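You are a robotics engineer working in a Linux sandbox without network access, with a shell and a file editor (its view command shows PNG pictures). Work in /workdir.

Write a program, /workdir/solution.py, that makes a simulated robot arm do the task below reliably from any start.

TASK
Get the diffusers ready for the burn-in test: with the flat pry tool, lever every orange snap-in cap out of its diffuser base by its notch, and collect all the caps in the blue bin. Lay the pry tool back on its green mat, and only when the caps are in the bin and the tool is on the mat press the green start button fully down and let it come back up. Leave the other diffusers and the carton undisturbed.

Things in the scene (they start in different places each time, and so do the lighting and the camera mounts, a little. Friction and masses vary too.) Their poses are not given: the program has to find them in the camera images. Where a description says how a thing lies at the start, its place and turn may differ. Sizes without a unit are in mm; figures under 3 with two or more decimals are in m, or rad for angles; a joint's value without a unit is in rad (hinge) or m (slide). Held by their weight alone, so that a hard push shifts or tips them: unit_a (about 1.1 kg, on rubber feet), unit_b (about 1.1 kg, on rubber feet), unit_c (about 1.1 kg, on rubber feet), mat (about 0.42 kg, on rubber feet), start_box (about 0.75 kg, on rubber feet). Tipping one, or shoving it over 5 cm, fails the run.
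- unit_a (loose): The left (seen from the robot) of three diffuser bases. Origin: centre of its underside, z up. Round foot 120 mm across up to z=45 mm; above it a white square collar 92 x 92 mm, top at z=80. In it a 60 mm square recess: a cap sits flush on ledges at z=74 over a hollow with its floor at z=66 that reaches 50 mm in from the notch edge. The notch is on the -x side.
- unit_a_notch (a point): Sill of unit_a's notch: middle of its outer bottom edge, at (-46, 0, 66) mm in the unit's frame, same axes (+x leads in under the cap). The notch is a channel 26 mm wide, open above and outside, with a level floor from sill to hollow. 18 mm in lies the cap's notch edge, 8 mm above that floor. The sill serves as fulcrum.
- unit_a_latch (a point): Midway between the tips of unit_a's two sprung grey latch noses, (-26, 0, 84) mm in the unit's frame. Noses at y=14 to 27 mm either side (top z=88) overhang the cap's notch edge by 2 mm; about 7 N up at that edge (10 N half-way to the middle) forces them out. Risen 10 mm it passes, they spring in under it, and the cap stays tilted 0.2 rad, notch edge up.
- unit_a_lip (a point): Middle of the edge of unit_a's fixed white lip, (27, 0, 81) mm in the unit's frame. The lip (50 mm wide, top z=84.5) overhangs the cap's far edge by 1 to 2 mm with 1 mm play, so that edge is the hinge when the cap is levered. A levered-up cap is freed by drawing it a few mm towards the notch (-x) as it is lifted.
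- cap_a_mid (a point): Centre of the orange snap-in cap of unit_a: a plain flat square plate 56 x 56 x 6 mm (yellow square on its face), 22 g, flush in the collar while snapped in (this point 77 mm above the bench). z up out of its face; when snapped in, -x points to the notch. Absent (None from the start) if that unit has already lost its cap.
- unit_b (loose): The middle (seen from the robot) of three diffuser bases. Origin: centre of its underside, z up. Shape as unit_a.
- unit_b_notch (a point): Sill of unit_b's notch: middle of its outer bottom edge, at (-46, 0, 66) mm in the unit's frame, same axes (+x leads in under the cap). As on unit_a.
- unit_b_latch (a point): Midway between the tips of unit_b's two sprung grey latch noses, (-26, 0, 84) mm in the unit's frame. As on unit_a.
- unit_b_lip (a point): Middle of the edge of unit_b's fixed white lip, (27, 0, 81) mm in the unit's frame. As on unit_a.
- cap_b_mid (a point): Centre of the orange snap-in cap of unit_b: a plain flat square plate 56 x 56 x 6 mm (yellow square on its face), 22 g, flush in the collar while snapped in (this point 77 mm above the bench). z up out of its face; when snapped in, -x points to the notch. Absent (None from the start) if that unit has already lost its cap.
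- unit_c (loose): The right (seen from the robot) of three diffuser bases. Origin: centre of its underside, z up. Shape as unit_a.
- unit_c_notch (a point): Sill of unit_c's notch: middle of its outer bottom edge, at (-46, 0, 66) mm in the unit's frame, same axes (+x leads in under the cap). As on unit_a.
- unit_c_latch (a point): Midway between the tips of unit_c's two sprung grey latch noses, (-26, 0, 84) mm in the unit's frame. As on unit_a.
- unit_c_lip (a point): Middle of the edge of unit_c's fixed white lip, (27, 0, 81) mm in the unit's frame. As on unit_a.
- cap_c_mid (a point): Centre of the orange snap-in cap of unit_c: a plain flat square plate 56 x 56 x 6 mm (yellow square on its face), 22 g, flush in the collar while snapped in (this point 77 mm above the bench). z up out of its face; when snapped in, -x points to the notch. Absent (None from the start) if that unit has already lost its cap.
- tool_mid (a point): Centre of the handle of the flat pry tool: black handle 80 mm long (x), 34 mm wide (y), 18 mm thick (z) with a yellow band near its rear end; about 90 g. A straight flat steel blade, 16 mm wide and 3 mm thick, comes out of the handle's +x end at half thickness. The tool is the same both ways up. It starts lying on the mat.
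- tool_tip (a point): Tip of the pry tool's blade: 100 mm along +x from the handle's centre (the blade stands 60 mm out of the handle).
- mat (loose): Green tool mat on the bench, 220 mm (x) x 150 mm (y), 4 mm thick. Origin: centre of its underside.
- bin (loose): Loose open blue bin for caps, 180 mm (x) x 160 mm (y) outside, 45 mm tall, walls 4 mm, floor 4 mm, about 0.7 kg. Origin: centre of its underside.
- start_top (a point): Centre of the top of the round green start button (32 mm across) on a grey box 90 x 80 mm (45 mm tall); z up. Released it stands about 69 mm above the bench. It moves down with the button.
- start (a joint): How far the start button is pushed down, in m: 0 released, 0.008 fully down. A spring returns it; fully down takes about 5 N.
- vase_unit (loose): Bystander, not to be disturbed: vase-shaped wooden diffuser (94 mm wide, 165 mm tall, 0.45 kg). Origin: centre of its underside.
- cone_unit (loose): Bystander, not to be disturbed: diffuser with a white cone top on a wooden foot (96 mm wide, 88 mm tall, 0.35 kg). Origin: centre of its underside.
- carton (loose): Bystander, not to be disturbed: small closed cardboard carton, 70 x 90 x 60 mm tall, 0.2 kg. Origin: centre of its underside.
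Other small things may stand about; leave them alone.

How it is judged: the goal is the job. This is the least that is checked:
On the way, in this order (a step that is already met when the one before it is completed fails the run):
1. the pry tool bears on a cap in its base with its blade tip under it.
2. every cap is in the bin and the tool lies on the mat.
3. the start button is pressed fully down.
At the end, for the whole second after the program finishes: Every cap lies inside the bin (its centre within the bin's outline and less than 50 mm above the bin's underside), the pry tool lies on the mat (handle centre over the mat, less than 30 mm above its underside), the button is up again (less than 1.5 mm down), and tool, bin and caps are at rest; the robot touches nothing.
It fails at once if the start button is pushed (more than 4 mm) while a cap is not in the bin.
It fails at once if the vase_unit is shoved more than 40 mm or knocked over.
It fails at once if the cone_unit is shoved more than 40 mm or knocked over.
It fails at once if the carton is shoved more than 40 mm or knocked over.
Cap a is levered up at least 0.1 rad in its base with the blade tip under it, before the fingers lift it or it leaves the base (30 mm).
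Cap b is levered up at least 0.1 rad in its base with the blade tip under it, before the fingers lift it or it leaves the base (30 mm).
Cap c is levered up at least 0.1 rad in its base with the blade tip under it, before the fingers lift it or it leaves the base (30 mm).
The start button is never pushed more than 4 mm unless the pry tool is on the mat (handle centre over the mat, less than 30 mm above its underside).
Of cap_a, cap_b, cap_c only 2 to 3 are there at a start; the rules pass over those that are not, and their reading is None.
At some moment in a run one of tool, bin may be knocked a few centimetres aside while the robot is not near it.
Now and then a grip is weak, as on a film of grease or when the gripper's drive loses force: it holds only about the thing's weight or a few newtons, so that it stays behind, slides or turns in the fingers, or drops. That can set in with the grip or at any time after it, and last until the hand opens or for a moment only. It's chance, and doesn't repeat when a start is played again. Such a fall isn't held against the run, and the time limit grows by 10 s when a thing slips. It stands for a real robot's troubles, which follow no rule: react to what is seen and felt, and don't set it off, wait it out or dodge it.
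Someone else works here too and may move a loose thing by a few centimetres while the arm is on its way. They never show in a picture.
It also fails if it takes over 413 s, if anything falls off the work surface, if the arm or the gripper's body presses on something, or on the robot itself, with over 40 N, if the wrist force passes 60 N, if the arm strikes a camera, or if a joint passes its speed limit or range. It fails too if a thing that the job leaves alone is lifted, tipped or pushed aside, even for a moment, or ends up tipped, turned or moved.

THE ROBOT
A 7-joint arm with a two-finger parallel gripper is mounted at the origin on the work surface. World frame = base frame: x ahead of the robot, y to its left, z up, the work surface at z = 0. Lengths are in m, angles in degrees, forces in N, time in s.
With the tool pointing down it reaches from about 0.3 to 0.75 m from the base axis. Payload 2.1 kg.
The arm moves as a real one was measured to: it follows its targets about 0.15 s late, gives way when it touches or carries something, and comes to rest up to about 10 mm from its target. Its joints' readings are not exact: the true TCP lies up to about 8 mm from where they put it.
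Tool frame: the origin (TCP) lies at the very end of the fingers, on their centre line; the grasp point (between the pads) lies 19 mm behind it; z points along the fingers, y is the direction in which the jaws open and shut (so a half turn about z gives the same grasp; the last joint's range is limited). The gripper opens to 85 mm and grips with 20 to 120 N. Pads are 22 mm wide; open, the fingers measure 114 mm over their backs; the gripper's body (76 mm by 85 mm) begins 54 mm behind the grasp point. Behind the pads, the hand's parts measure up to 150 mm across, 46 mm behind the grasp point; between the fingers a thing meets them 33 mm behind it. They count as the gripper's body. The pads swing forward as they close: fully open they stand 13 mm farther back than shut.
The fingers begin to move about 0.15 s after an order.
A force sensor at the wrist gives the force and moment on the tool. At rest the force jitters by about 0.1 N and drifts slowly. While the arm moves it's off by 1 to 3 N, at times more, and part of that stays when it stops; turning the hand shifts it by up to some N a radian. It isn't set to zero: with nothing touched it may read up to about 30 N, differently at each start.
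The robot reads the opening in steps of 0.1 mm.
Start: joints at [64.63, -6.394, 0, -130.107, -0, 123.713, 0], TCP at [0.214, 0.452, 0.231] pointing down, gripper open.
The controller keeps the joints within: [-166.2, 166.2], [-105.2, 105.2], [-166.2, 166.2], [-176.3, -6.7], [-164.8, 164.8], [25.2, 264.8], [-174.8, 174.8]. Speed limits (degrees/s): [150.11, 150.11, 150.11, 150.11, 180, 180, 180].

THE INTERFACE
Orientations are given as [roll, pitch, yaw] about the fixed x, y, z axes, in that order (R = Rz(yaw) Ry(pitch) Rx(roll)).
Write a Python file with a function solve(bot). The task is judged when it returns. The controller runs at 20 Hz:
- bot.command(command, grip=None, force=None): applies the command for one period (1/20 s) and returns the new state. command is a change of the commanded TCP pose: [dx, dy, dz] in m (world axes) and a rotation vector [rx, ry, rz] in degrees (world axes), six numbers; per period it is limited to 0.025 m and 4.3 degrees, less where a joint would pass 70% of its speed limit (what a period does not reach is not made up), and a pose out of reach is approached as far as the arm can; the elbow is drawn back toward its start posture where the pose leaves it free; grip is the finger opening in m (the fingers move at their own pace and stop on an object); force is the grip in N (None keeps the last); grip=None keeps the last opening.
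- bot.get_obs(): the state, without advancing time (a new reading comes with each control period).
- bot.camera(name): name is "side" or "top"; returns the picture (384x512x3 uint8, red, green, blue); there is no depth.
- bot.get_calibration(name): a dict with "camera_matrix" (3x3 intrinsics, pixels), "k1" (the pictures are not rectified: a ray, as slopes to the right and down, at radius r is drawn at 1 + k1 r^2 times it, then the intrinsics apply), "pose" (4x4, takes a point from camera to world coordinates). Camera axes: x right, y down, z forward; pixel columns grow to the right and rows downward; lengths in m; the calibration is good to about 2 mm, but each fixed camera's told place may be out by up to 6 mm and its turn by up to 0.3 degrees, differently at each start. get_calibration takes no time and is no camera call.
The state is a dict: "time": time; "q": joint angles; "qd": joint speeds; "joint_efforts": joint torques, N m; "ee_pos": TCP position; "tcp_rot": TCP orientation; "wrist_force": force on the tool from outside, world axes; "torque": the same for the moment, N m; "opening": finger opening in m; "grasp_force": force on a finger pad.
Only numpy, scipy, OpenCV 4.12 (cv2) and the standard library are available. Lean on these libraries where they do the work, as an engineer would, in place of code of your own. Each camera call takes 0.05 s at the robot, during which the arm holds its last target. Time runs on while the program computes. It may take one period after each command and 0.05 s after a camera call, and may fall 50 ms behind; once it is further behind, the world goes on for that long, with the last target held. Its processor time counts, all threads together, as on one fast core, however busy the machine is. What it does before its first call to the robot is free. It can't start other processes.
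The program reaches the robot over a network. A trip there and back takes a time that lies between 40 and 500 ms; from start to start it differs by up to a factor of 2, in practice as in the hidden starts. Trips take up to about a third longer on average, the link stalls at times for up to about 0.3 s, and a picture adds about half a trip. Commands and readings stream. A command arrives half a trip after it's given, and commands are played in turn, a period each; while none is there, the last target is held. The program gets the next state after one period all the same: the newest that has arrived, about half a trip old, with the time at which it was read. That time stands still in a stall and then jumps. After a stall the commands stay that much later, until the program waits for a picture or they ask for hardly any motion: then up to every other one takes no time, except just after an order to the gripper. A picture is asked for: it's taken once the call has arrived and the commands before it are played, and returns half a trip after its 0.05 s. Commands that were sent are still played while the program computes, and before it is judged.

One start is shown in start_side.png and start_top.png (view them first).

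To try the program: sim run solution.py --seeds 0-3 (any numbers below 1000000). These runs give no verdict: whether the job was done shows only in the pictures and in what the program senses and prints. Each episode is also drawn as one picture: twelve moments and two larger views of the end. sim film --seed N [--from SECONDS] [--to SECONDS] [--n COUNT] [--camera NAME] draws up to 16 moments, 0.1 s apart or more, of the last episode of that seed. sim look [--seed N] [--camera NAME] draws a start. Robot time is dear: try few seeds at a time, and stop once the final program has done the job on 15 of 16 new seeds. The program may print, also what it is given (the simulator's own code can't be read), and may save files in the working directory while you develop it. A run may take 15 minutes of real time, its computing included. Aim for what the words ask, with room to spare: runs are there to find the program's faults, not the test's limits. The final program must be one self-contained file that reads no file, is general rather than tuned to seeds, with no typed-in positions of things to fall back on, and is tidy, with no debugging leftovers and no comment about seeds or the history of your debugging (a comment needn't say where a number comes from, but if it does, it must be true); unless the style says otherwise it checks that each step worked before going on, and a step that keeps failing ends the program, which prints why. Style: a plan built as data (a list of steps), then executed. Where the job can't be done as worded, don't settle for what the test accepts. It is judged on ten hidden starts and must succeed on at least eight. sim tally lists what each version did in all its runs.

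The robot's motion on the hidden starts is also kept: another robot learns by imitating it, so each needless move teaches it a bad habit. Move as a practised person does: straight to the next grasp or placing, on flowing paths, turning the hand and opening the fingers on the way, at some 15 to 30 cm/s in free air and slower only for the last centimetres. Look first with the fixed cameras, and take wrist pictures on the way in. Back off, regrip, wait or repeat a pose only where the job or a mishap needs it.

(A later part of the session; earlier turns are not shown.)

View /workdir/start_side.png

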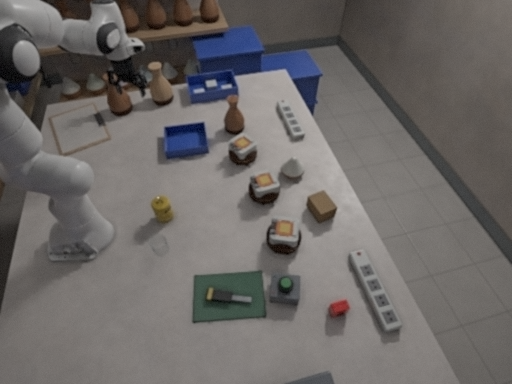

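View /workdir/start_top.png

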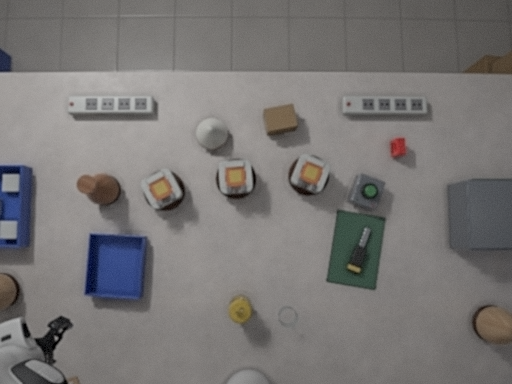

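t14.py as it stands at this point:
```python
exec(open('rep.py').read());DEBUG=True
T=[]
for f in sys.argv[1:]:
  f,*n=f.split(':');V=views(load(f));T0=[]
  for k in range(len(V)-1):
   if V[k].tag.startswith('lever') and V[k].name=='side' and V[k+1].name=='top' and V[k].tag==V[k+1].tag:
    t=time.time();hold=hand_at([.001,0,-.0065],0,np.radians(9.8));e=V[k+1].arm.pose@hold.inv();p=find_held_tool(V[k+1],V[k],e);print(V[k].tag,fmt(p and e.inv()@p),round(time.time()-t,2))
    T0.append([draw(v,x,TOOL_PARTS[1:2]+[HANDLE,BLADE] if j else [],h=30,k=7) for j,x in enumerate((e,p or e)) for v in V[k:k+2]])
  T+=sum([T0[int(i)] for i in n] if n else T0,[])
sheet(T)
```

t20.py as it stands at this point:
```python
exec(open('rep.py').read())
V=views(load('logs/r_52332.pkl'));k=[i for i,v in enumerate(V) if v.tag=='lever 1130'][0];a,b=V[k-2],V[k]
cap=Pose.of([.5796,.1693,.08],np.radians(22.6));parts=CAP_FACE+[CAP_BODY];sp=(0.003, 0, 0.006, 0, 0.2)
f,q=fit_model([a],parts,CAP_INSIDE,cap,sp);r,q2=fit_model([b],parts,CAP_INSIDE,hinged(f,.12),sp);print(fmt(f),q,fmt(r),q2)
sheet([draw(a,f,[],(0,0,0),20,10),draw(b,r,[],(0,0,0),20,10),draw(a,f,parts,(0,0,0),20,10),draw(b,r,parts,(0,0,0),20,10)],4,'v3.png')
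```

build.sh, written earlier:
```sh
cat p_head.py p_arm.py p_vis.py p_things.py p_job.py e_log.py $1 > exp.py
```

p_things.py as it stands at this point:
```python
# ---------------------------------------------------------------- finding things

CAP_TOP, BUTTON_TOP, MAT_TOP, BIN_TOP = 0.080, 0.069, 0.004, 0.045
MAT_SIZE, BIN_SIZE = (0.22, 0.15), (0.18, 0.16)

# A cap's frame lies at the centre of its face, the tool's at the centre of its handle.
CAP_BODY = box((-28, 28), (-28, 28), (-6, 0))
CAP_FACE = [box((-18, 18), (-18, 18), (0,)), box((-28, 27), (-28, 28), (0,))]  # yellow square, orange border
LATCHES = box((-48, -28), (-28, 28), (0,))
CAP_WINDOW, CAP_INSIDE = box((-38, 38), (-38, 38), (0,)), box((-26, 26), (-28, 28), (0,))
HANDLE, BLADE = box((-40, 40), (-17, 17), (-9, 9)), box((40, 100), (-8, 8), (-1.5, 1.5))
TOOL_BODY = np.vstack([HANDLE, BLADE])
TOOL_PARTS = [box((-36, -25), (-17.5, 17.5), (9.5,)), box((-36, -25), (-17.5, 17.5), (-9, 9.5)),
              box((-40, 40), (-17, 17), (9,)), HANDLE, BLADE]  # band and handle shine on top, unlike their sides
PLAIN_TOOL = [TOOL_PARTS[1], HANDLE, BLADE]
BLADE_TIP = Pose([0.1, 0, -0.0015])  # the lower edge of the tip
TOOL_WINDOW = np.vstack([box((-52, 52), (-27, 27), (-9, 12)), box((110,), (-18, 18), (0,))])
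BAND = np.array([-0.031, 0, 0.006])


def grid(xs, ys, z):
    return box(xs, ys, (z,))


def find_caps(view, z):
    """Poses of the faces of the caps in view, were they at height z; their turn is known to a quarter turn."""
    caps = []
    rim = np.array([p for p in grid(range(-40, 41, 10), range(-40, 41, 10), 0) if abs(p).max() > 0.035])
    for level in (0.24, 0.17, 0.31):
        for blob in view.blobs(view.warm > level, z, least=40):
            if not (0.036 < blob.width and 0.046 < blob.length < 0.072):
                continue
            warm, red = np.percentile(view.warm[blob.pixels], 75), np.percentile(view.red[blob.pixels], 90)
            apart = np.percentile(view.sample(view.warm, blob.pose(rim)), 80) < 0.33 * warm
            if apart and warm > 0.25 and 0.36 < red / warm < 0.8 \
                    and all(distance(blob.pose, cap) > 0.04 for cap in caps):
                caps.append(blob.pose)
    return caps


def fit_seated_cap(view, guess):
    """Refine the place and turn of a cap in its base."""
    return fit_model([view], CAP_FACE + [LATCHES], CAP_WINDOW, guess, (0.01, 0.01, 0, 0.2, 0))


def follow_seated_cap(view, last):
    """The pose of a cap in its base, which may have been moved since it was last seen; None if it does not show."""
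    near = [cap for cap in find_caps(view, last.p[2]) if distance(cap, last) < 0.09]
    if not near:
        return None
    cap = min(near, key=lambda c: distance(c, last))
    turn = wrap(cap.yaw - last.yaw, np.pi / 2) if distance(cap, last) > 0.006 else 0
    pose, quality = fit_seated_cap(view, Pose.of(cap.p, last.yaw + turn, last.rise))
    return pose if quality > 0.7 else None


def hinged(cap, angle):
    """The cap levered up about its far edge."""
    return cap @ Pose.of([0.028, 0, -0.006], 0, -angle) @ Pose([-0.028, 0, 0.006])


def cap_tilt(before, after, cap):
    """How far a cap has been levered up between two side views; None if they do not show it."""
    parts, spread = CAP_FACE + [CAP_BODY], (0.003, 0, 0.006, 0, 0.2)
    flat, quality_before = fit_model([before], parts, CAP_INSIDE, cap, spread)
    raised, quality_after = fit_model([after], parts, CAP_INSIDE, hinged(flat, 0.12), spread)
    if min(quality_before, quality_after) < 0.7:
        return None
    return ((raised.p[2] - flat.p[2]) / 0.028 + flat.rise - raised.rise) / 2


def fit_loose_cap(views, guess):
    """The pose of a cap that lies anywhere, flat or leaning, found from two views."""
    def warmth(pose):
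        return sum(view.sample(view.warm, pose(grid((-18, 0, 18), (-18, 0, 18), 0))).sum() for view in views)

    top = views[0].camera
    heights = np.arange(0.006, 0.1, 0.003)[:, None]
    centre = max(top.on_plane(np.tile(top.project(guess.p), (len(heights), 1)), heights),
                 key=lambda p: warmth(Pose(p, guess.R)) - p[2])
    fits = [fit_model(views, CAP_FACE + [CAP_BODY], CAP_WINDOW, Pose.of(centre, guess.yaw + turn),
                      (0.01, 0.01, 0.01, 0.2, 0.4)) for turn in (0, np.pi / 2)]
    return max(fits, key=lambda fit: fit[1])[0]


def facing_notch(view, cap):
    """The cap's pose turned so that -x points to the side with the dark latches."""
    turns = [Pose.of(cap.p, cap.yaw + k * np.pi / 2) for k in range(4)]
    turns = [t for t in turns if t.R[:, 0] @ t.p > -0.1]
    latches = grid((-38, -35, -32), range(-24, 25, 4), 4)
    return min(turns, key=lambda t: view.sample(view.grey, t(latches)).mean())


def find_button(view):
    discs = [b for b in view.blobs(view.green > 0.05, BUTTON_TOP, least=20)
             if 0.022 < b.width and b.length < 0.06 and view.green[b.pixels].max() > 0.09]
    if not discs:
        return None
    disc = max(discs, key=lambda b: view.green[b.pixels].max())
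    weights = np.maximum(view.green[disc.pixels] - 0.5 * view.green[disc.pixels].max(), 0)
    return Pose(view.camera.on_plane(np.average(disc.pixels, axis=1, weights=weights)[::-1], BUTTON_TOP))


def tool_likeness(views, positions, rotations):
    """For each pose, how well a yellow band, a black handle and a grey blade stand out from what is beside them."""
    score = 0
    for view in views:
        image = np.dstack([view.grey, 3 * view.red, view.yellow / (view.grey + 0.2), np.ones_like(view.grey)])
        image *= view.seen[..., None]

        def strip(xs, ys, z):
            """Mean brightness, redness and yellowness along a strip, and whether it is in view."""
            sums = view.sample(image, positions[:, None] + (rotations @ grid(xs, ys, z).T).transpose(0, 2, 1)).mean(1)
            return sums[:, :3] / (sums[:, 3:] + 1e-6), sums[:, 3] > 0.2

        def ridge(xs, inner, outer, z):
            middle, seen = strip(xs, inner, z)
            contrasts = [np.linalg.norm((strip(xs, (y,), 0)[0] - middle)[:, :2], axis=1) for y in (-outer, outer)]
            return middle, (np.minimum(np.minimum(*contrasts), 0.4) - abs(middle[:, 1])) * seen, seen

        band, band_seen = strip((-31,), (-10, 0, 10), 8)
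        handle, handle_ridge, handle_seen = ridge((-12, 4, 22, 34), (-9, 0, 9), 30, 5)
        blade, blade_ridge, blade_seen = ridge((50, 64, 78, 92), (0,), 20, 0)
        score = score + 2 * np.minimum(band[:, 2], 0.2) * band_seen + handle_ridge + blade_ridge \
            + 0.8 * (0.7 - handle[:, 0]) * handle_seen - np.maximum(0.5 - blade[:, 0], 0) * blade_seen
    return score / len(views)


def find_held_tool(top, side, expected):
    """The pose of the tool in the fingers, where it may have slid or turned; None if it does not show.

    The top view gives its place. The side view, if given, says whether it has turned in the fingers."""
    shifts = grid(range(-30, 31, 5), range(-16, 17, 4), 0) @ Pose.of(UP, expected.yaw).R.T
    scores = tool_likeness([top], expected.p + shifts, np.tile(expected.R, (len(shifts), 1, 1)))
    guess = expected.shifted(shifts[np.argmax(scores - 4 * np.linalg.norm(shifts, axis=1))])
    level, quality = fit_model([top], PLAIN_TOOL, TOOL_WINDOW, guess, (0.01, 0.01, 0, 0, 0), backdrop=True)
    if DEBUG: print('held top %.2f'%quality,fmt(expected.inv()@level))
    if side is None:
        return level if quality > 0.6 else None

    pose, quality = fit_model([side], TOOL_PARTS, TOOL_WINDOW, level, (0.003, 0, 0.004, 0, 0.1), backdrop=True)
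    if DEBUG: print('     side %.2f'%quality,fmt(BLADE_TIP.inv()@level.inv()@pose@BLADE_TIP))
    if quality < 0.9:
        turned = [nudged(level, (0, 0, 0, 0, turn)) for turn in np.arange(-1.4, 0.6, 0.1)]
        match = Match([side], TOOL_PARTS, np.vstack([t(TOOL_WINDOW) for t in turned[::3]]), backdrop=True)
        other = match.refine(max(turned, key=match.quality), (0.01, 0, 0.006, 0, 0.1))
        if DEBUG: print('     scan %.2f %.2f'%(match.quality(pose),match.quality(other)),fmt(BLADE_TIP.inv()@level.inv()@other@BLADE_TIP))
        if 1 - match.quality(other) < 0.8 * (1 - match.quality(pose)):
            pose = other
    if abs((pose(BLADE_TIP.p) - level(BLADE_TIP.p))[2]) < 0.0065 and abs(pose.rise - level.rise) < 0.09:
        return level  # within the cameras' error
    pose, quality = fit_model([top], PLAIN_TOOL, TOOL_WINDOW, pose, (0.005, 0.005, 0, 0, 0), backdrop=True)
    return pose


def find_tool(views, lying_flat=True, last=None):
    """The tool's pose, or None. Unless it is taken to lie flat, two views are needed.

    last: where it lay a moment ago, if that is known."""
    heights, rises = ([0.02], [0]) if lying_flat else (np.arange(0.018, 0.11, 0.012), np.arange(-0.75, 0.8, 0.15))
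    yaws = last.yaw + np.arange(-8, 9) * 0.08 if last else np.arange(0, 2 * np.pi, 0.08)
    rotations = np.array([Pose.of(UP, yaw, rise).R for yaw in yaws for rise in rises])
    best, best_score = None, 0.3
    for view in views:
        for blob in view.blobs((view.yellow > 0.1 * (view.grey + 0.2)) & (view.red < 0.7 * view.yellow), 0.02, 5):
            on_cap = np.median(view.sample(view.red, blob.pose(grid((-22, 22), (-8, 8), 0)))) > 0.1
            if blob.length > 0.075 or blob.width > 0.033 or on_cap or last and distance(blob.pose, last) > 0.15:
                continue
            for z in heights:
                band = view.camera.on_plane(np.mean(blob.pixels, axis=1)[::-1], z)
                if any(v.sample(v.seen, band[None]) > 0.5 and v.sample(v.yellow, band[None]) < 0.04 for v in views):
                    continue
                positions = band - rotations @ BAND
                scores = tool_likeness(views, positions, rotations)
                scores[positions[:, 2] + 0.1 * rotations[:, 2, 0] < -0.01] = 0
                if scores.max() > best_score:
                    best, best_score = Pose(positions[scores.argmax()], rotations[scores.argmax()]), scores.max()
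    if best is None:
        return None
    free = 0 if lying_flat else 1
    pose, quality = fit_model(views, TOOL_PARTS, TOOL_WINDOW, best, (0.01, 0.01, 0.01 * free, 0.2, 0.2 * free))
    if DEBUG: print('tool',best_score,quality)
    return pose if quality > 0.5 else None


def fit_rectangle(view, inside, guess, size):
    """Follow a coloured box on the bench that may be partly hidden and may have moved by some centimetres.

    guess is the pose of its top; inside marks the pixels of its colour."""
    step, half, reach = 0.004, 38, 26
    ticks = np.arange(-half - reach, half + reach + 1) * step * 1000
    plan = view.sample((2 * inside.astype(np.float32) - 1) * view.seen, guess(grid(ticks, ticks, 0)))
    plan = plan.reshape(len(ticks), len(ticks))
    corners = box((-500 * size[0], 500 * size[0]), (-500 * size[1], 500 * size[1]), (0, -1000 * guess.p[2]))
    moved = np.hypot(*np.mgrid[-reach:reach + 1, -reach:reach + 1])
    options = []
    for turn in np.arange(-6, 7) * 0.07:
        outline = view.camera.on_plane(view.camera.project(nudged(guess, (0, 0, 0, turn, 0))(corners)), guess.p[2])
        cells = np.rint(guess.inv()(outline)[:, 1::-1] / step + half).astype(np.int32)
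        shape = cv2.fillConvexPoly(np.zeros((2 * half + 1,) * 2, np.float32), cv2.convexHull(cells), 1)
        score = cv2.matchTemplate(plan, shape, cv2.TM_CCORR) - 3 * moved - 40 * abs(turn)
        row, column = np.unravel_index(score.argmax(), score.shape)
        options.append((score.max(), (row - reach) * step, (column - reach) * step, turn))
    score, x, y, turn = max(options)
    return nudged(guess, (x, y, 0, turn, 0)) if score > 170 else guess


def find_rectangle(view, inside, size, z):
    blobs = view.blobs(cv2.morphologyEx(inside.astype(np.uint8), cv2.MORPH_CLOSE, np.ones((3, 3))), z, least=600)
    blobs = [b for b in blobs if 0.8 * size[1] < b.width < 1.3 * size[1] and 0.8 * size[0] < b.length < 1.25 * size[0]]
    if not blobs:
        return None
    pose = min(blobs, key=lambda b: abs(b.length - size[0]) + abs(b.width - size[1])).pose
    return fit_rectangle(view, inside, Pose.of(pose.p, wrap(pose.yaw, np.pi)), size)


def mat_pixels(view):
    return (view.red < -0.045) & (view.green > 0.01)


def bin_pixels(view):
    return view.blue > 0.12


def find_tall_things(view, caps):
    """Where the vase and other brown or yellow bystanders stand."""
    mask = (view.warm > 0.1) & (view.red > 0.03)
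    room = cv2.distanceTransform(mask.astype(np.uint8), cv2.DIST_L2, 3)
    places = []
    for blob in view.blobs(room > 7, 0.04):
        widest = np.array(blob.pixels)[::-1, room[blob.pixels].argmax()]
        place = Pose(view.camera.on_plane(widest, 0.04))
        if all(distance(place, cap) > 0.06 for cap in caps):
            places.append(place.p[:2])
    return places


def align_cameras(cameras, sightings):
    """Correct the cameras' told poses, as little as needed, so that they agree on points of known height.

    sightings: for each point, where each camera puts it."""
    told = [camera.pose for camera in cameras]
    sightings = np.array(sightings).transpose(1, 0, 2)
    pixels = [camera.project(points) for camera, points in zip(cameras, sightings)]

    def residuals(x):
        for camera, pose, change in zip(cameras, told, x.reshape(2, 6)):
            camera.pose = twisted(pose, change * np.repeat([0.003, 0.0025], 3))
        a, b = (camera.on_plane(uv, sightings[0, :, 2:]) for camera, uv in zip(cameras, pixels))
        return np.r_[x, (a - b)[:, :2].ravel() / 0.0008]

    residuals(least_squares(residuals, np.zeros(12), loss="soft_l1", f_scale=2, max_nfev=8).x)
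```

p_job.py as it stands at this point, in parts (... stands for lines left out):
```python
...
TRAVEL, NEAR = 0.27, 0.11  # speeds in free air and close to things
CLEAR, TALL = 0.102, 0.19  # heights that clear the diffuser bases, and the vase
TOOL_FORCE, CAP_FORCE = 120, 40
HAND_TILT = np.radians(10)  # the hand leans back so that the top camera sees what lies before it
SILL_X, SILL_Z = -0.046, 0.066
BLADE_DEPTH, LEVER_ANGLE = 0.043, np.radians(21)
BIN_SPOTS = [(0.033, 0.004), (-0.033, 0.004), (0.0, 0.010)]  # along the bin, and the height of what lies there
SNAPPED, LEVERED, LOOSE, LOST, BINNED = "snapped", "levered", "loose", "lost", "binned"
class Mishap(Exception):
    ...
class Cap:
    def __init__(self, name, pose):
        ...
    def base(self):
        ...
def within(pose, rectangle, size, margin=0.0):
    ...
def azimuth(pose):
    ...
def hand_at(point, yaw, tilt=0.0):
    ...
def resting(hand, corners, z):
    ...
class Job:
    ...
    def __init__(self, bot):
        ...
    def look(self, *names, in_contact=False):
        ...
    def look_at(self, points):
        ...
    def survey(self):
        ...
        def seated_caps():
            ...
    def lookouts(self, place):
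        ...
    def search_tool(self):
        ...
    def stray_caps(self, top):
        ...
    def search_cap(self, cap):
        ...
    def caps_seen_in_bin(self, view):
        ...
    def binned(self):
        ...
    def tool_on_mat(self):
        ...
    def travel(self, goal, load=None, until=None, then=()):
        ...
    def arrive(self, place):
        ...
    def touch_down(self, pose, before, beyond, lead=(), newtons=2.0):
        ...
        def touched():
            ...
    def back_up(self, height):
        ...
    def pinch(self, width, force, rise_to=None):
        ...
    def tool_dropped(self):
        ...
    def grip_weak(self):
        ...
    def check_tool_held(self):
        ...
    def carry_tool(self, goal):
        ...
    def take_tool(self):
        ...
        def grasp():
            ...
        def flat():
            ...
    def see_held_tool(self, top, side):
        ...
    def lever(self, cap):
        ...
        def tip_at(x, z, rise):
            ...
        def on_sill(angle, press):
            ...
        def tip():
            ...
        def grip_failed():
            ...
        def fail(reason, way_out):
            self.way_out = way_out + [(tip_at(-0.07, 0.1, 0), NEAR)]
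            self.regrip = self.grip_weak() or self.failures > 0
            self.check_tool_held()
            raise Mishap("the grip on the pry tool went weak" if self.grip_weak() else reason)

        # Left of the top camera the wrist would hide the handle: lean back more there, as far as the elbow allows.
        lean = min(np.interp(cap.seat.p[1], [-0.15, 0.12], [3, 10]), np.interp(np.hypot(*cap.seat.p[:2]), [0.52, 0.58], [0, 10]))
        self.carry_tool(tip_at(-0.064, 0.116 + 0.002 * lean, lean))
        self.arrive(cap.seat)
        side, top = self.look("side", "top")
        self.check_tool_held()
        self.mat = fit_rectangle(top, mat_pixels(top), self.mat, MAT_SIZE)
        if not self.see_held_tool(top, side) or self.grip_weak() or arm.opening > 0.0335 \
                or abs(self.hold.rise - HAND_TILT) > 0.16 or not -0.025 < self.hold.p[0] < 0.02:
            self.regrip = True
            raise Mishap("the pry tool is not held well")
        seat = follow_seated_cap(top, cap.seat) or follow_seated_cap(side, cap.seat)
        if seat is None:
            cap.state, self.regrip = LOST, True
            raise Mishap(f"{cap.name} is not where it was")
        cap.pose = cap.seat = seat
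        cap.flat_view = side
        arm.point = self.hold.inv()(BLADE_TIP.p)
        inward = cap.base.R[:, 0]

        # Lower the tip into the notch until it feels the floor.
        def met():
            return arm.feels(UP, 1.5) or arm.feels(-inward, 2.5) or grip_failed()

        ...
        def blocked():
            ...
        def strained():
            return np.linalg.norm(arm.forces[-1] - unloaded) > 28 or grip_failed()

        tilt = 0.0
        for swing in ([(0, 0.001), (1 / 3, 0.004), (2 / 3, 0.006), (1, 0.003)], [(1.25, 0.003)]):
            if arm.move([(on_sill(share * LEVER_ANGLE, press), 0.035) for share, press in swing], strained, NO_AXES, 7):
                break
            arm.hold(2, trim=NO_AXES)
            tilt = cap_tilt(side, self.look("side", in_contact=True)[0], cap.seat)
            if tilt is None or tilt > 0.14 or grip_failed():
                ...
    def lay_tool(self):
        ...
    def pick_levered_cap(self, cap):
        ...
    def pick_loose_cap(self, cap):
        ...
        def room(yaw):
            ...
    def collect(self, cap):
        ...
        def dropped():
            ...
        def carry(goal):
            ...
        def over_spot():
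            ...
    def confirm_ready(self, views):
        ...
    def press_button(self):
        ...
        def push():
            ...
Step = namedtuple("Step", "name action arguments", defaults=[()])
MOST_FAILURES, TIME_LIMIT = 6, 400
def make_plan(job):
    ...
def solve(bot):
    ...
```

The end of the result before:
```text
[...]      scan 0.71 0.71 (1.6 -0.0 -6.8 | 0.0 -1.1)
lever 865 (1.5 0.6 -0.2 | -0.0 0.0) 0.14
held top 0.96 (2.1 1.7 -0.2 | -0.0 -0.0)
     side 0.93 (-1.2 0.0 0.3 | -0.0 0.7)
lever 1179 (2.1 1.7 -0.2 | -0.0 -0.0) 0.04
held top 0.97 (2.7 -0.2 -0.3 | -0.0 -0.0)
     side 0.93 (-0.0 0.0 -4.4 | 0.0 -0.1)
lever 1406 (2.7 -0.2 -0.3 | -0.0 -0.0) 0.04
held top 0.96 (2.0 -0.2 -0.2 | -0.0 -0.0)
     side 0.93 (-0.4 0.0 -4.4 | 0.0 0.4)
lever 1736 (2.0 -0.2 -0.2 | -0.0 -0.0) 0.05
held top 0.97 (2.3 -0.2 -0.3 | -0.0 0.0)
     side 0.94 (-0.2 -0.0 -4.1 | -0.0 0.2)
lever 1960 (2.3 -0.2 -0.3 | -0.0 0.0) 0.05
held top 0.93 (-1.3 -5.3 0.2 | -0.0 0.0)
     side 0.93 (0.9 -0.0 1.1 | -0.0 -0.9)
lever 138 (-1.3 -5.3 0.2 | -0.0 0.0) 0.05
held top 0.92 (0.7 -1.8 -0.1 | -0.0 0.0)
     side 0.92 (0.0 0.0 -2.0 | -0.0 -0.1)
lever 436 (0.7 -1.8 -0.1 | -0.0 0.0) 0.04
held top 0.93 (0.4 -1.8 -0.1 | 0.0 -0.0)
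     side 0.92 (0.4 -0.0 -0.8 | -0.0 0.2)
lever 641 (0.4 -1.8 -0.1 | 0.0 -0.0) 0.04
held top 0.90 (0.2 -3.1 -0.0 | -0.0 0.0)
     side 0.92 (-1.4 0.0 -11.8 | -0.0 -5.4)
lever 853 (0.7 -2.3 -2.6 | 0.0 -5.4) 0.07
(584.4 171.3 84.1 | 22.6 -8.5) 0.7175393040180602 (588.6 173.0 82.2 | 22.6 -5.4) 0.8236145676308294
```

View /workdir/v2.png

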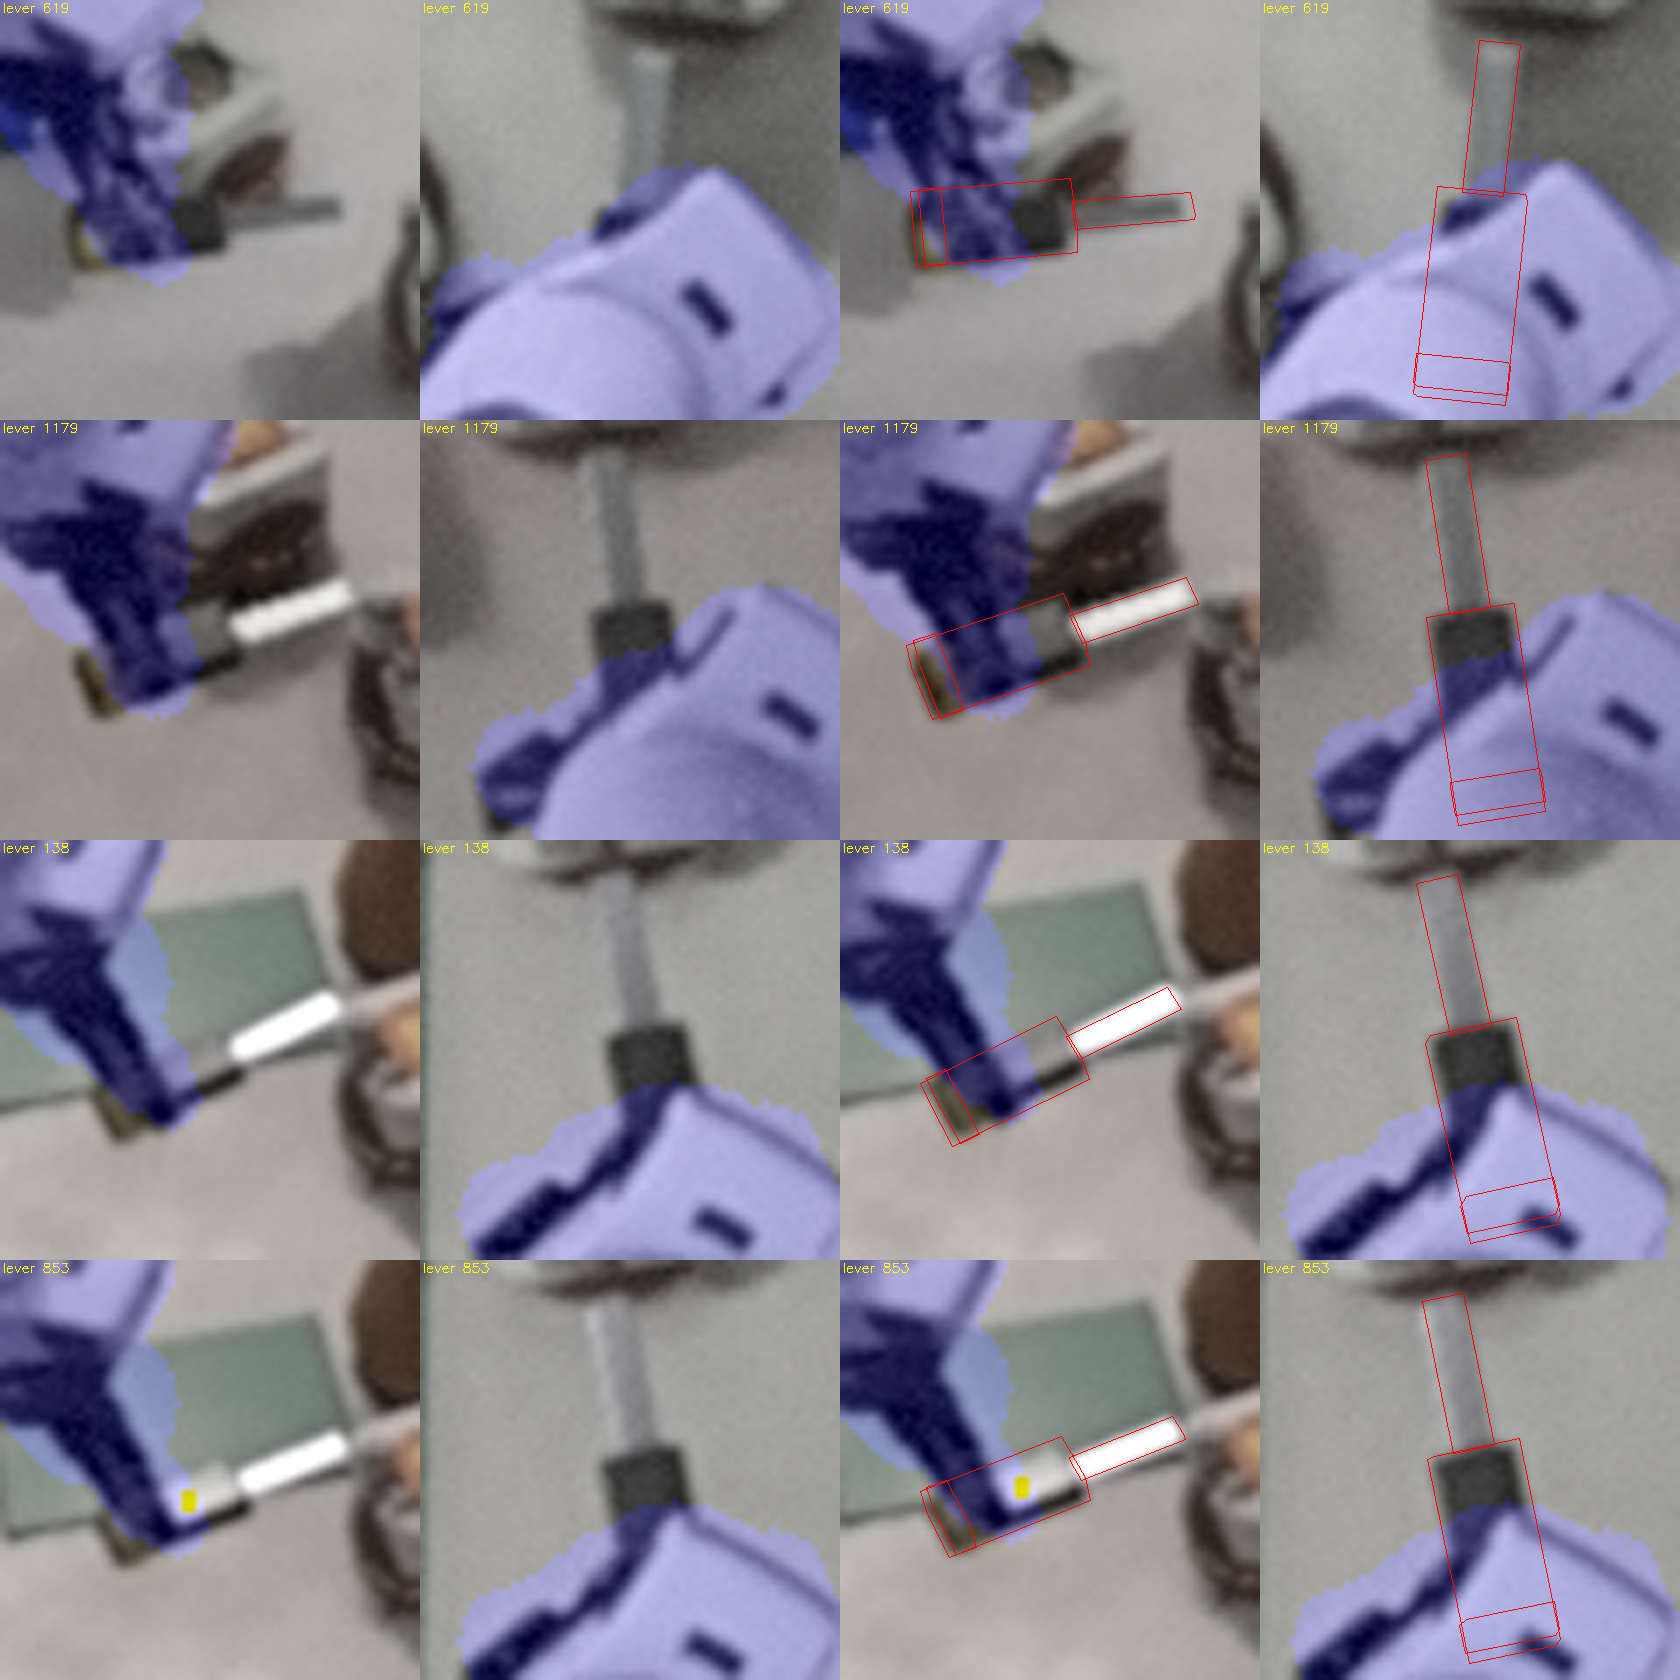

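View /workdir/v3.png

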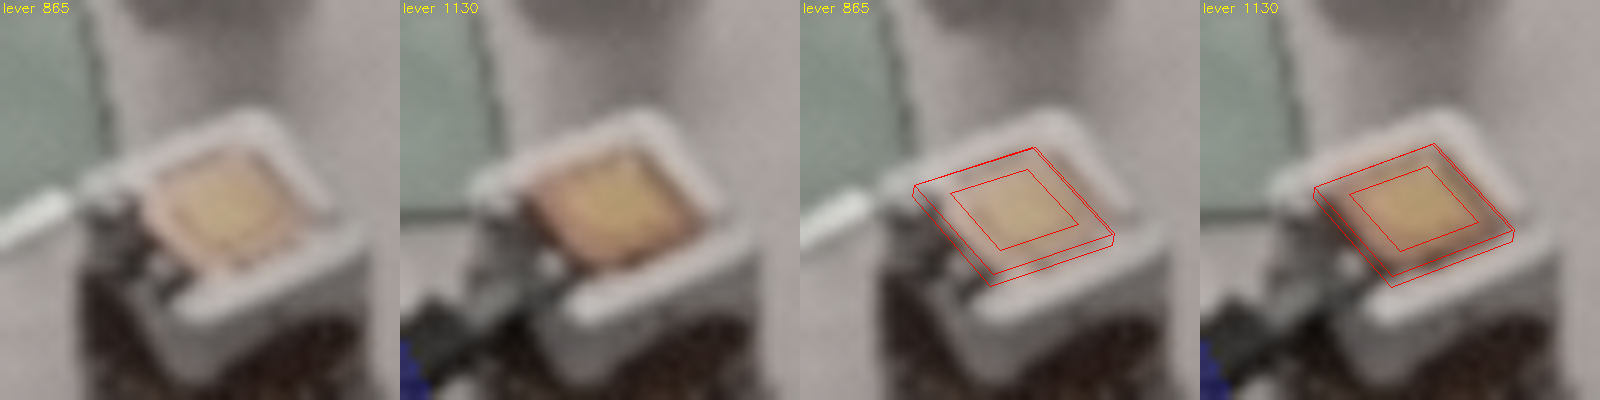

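```bash
cd /workdir; python3 - <<'E'
s=open('p_things.py').read()
a=s.index("def cap_tilt");b=s.index("def fit_loose_cap")
s=s[:a]+'''def cap_tilt(before, after, cap):
    """How far a cap has been levered up, from the rise of its yellow square between two side views; None if hidden."""
    window, centres = cap(box((-28, 28), (-28, 28), (0, 10))), []
    for view in (before, after):
        if view is None or view.sample(view.seen, window).mean() < 0.7:
            return None
        pixels = view.pixels_on(window)
        yellow = (view.yellow - 0.5 * view.red)[pixels[:, 1], pixels[:, 0]]
        if yellow.max() < 0.06:
            return None
        centres.append(np.average(pixels, axis=0, weights=np.maximum(yellow - 0.5 * yellow.max(), 0)))
    moves = after.camera.project(cap(0.001 * np.eye(3)[[0, 2]])) - after.camera.project(cap.p)
    _, rise = np.linalg.solve(moves.T, centres[1] - centres[0])
    return rise / 28


'''+s[b:]
s=s.replace("CAP_WINDOW, CAP_INSIDE = box((-38, 38), (-38, 38), (0,)), box((-26, 26), (-28, 28), (0,))","CAP_WINDOW = box((-38, 38), (-38, 38), (0,))")
a=s.index("    pose, quality = fit_model([side], TOOL_PARTS");b=s.index("def find_tool(")
s=s[:a]+'''    match = Match([side], TOOL_PARTS, level(TOOL_WINDOW), backdrop=True)
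    unturned, turned = match.refine(level, (0.003, 0, 0.002, 0, 0)), match.refine(level, (0.003, 0, 0.003, 0, 0.1))
    if match.quality(turned) < 0.88:
        poses = [nudged(level, (0, 0, 0, 0, turn)) for turn in np.arange(-1.4, 0.6, 0.1)]
        match = Match([side], TOOL_PARTS, np.vstack([pose(TOOL_WINDOW) for pose in poses[::3]]), backdrop=True)
        turned = match.refine(max(poses, key=match.quality), (0.01, 0, 0.006, 0, 0.1))
    if DEBUG: print('     side %.3f %.3f'%(match.quality(unturned),match.quality(turned)),*[fmt(BLADE_TIP.inv()@level.inv()@p@BLADE_TIP) for p in (unturned,turned)])
    if abs(turned.rise - level.rise) < 0.06 or 1 - match.quality(turned) > 0.75 * (1 - match.quality(unturned)):
        return level
    return fit_model([top], PLAIN_TOOL, TOOL_WINDOW, turned, (0.005, 0.005, 0, 0, 0), backdrop=True)[0]


'''+s[b:]
open('p_things.py','w').write(s)
s=open('p_job.py').read()
s=s.replace('''        cap.pose = cap.seat = seat
        cap.flat_view = side
''','''        if distance(seat, cap.seat) > 0.006:
            cap.flat_view = side
        cap.pose = cap.seat = seat
''').replace("cap_tilt(side, self.look(","cap_tilt(cap.flat_view, self.look(")
open('p_job.py','w').write(s)
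E
python3 t14.py logs/s1a.pkl:2 logs/r_52332.pkl:3 logs/r_95767.pkl:0:3 | grep side; cat > t20.py <<'E'
exec(open('rep.py').read())
for f in sys.argv[1:]:
    d=load(f)
    if 'aligned' not in d: d['aligned']={c:(k['pose'][:3,3],k['pose'][:3,:3]) for c,k in d['cal'].items()};d['pics']=[(*p,np.zeros(3)) for p in d['pics']]
    V=views(d);print(f)
    for c in find_caps(V[0],.08):
        c=fit_seated_cap(V[0],facing_notch(V[0],c))[0]
        print('  %.2f'%c.p[1],' '.join('%s:%s'%(v.tag[:3],'--' if (t:=cap_tilt(V[1],v,c)) is None else '%.2f'%t) for v in V[2:] if v.name=='side'))
E
python3 t20.py logs/e2_1.pkl logs/s1a.pkl logs/r_52332.pkl logs/r_95767.pkl
```

```text
     side 0.892 0.916 (-0.1 -0.0 2.6 | 0.0 -0.0) (1.4 0.0 9.9 | 0.0 7.9)
     side 0.935 0.948 (-3.3 -0.0 0.6 | -0.0 -0.0) (-3.8 0.0 -1.3 | 0.0 -4.1)
     side 0.929 0.958 (-3.6 0.0 -5.9 | 0.0 -0.0) (-4.3 0.0 -9.6 | 0.0 -7.4)
     side 0.763 0.763 (1.9 0.0 -2.8 | -0.0 -0.0) (1.7 0.0 -3.5 | 0.0 -1.5)
     side 0.771 0.774 (0.3 0.0 0.5 | -0.0 -0.0) (0.3 0.0 -0.5 | -0.0 -2.0)
     side 0.712 0.712 (1.5 -0.0 -5.9 | -0.0 0.0) (1.6 -0.0 -6.8 | 0.0 -1.1)
     side 0.928 0.928 (-1.2 -0.0 -0.2 | -0.0 -0.0) (-1.2 -0.0 0.3 | -0.0 0.7)
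     side 0.934 0.934 (-0.0 -0.0 -4.3 | -0.0 -0.0) (-0.0 0.0 -4.4 | -0.0 -0.2)
     side 0.932 0.932 (-0.4 0.0 -4.6 | -0.0 0.0) (-0.4 0.0 -4.5 | 0.0 0.3)
     side 0.937 0.937 (-0.2 0.0 -4.2 | 0.0 -0.0) (-0.2 -0.0 -4.2 | -0.0 0.2)
     side 0.929 0.931 (0.8 0.0 1.8 | -0.0 0.0) (0.9 -0.0 1.1 | 0.0 -0.9)
     side 0.916 0.916 (0.0 0.0 -1.8 | -0.0 -0.0) (0.0 0.0 -2.0 | -0.0 -0.1)
     side 0.922 0.922 (0.4 -0.0 -1.0 | -0.0 0.0) (0.4 0.0 -0.8 | -0.0 0.2)
     side 0.837 0.916 (-1.4 -0.0 -7.5 | -0.0 0.0) (-1.4 -0.0 -11.8 | -0.0 -5.4)
logs/e2_1.pkl
  0.02 abo:-0.00 gra:-0.01 lif:0.00 hov:-0.01 in :-0.00 lev:-0.00 hov:-0.01 in :-0.00 lev:0.19 hov:0.10 in :0.11 lev:0.10 end:0.10
  0.27 abo:-0.00 gra:0.00 lif:0.00 hov:0.01 in :-0.00 lev:-0.00 hov:-0.00 in :0.00 lev:-0.00 hov:-0.00 in :-0.00 lev:0.30 end:0.23
  -0.18 abo:-0.00 gra:-0.01 lif:-0.01 hov:-0.00 in :-0.01 lev:0.32 hov:0.26 in :0.26 lev:0.26 hov:0.24 in :0.26 lev:0.25 end:0.25
logs/s1a.pkl
  0.05 lev:0.00 lev:-0.00 lev:-0.00 lev:-0.00 tak:0.00 lev:-0.00 lev:0.30 col:0.12 sea:0.13 pre:--
  -0.23 lev:-0.01 lev:0.12 lev:0.27 lev:0.24 tak:0.24 lev:0.23 lev:0.24 col:-- sea:-- pre:--
logs/r_52332.pkl
  0.01 lev:-0.00 lev:-0.01 lev:-0.01 lev:-0.01 lev:-0.00 lev:-0.01 lev:-0.00 lev:0.00
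  -0.18 lev:-0.00 lev:-0.00 lev:0.00 lev:0.01 lev:0.00 lev:-0.00 lev:0.01 lev:0.00
  0.17 lev:0.01 lev:0.01 lev:0.02 lev:0.17 lev:-- lev:-- lev:-- lev:--
logs/r_95767.pkl
  -0.23 lev:0.00 lev:0.00 lev:0.01 lev:0.01
  0.19 lev:-0.01 lev:-0.01 lev:-0.00 lev:-0.00
  -0.07 lev:0.00 lev:0.00 lev:0.01 lev:0.01
```

```bash
cd /workdir; sed -i 's/if tilt is None or tilt > 0.14 or grip_failed():/if tilt is None or tilt > 0.19 or grip_failed():/' p_job.py; rm logs/r_*; sh build.sh; sim run exp.py --seeds 19; sim run exp.py --seeds 23
```

```text
seed 19: ran (91.7 s, 1.08 s of it while the program computed)
  peaks (forces smoothed over 0.04 s; joint_speed as a share of its limit): {'wrist_N': 15.98, 'joint_speed': 0.48}; upsets: ['bin knocked at 12.3 s']
  printed:
    -- 0.0 survey 0
    tool 0.8549084 0.8640503957943472
    tool 0.85516393 0.867425096038678
    lag 11 ['(579.6 169.3 80.0 | 22.6 0.0)', '(684.9 13.4 80.0 | 9.4 0.0)', '(594.4 -175.7 80.0 | -16.7 0.0)'] tool (450.0 335.5 14.0 | -5.4 0.0) btn (621.2 -359.9 69.0 | 0.0 0.0) mat (452.6 334.6 4.0 | -1.0 0.0) bin (355.2 -364.8 45.0 | -3.1 0.0) [[0.78, -0.13], [0.63, 0.46], [0.31, 0.7], [0.25, 0.02], [0.2, -0.73]]
    -- 1.1 take_tool 2
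    tool 0.79198295 0.8630822585322985
      hold (0.7 0.0 -7.9 | 0.0 10.4) off [0.     0.     4.4798]
    -- 7.3 lever 108
    held top 0.95 (-3.0 -2.6 0.5 | 0.0 0.0)
         side 0.764 0.766 (1.4 0.0 -4.1 | 0.0 0.0) (1.3 -0.0 -3.3 | -0.0 1.3)
      hold (3.7 0.0 -8.4 | 0.0 10.4) off [-0.9788  2.4294  4.4798]
      tip [-36.6482  -0.7559  65.5891]
      tilt 0.2782244634420991
    -- 18.0 lever 282
    held top 0.96 (0.4 1.0 -0.1 | 0.0 0.0)
         side 0.944 0.944 (-2.0 -0.0 2.4 | -0.0 0.0) (-2.0 0.0 2.5 | 0.0 0.2)
      hold (3.2 0.0 -8.4 | 0.0 10.4) off [-0.8123  1.4077  4.4798]
      tip [-36.2999  -1.0355  66.2698]
      tilt 0.28317524086902296
    -- 28.9 lever 461
    held top 0.90 (1.0 -0.4 -0.0 | -0.0 -0.0)
         side 0.826 0.832 (-2.1 0.0 3.8 | 0.0 0.0) (-2.7 -0.0 7.5 | 0.0 4.9)
      hold (2.2 0.0 -8.3 | 0.0 10.4) off [-0.6934  1.8223  4.4798]
      tip [-36.4113   0.2754  65.7362]
      tilt 0.16035341843451192
      tilt 0.2330946475616987
    -- 41.3 lay_tool 658
    -- 47.8 collect 788
    -- 59.1 collect 987
    -- 70.9 collect 1198
    -- 81.7 press_button 1384
    tool 0.86863726 0.8528094398442376
    button 0.062482954637856136 0.07050904244812045 0.0683893135576125 15.379484928715556
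    Done after 90.0 s.
    logs/r_52332.pkl
seed 19 drawn, picture: /workdir/pics/film_9_19.png
1 run
seed 23: ran (88.86 s, 0.93 s of it while the program computed)
  peaks (forces smoothed over 0.04 s; joint_speed as a share of its limit): {'wrist_N': 13.12, 'joint_speed': 0.6}; upsets: ['bin was moved 27 mm at 20.1 s', 'bin knocked at 32.9 s']
  printed:
    -- 0.0 survey 0
    tool 1.1590931 0.8427848898387624
    tool 1.1610901 0.843325027447971
    lag 11 ['(571.2 194.4 80.0 | 13.7 0.0)', '(542.5 -73.8 80.0 | 5.7 0.0)', '(634.6 -233.3 80.0 | -18.0 0.0)'] tool (394.0 339.0 14.0 | 14.2 0.0) btn (549.1 -374.0 69.0 | 0.0 0.0) mat (416.6 346.6 4.0 | 1.7 0.0) bin (369.2 -348.6 45.0 | 2.8 0.0) [[0.79, 0.12], [0.58, 0.36], [0.31, 0.71], [0.24, 0.02], [0.19, -0.73]]
    -- 1.0 take_tool 2
    tool 1.0917724 0.8389880232850115
      hold (2.3 0.0 -7.9 | 0.0 10.3) off [0.     0.     3.9973]
    -- 6.9 lever 102
    held top 0.93 (-0.8 -4.5 0.1 | -0.0 0.0)
         side 0.923 0.927 (0.4 0.0 1.7 | 0.0 -0.0) (0.4 -0.0 2.7 | 0.0 1.3)
      hold (3.1 0.0 -8.0 | 0.0 10.3) off [-1.0489  4.4054  3.9973]
      tip [-36.8698   0.2265  65.7365]
      tilt 0.20367460319101885
    -- 17.2 lever 271
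    held top 0.93 (-0.9 1.3 0.1 | -0.0 -0.0)
         side 0.888 0.889 (3.3 0.0 5.2 | 0.0 0.0) (3.4 -0.0 6.2 | -0.0 1.1)
      hold (4.0 0.0 -8.0 | 0.0 10.3) off [-0.9471  3.1512  3.9973]
      tip [-37.1485  -0.3273  65.1645]
      tilt 0.17445049360800183
      tilt 0.34808070366265814
    -- 30.0 lever 483
    held top 0.96 (1.5 -2.4 -0.1 | -0.0 -0.0)
         side 0.924 0.927 (-2.5 0.0 4.4 | -0.0 -0.0) (-2.8 -0.0 6.5 | -0.0 3.6)
      hold (2.5 0.0 -8.0 | 0.0 10.3) off [-0.2272  5.48    3.9973]
      tip [-36.719    0.3777  66.4219]
      tilt 0.22787652077551054
    -- 41.7 lay_tool 679
    -- 48.2 collect 809
    -- 59.0 collect 1004
    -- 69.5 collect 1191
    -- 79.5 press_button 1372
    tool 1.1060694 0.8596972747801587
    button 0.06264938703405688 0.07088725850554023 0.06988411191575203 12.399761189110365
    Done after 87.2 s.
    logs/r_95767.pkl
seed 23 drawn, picture: /workdir/pics/film_10_23.png
1 run
```

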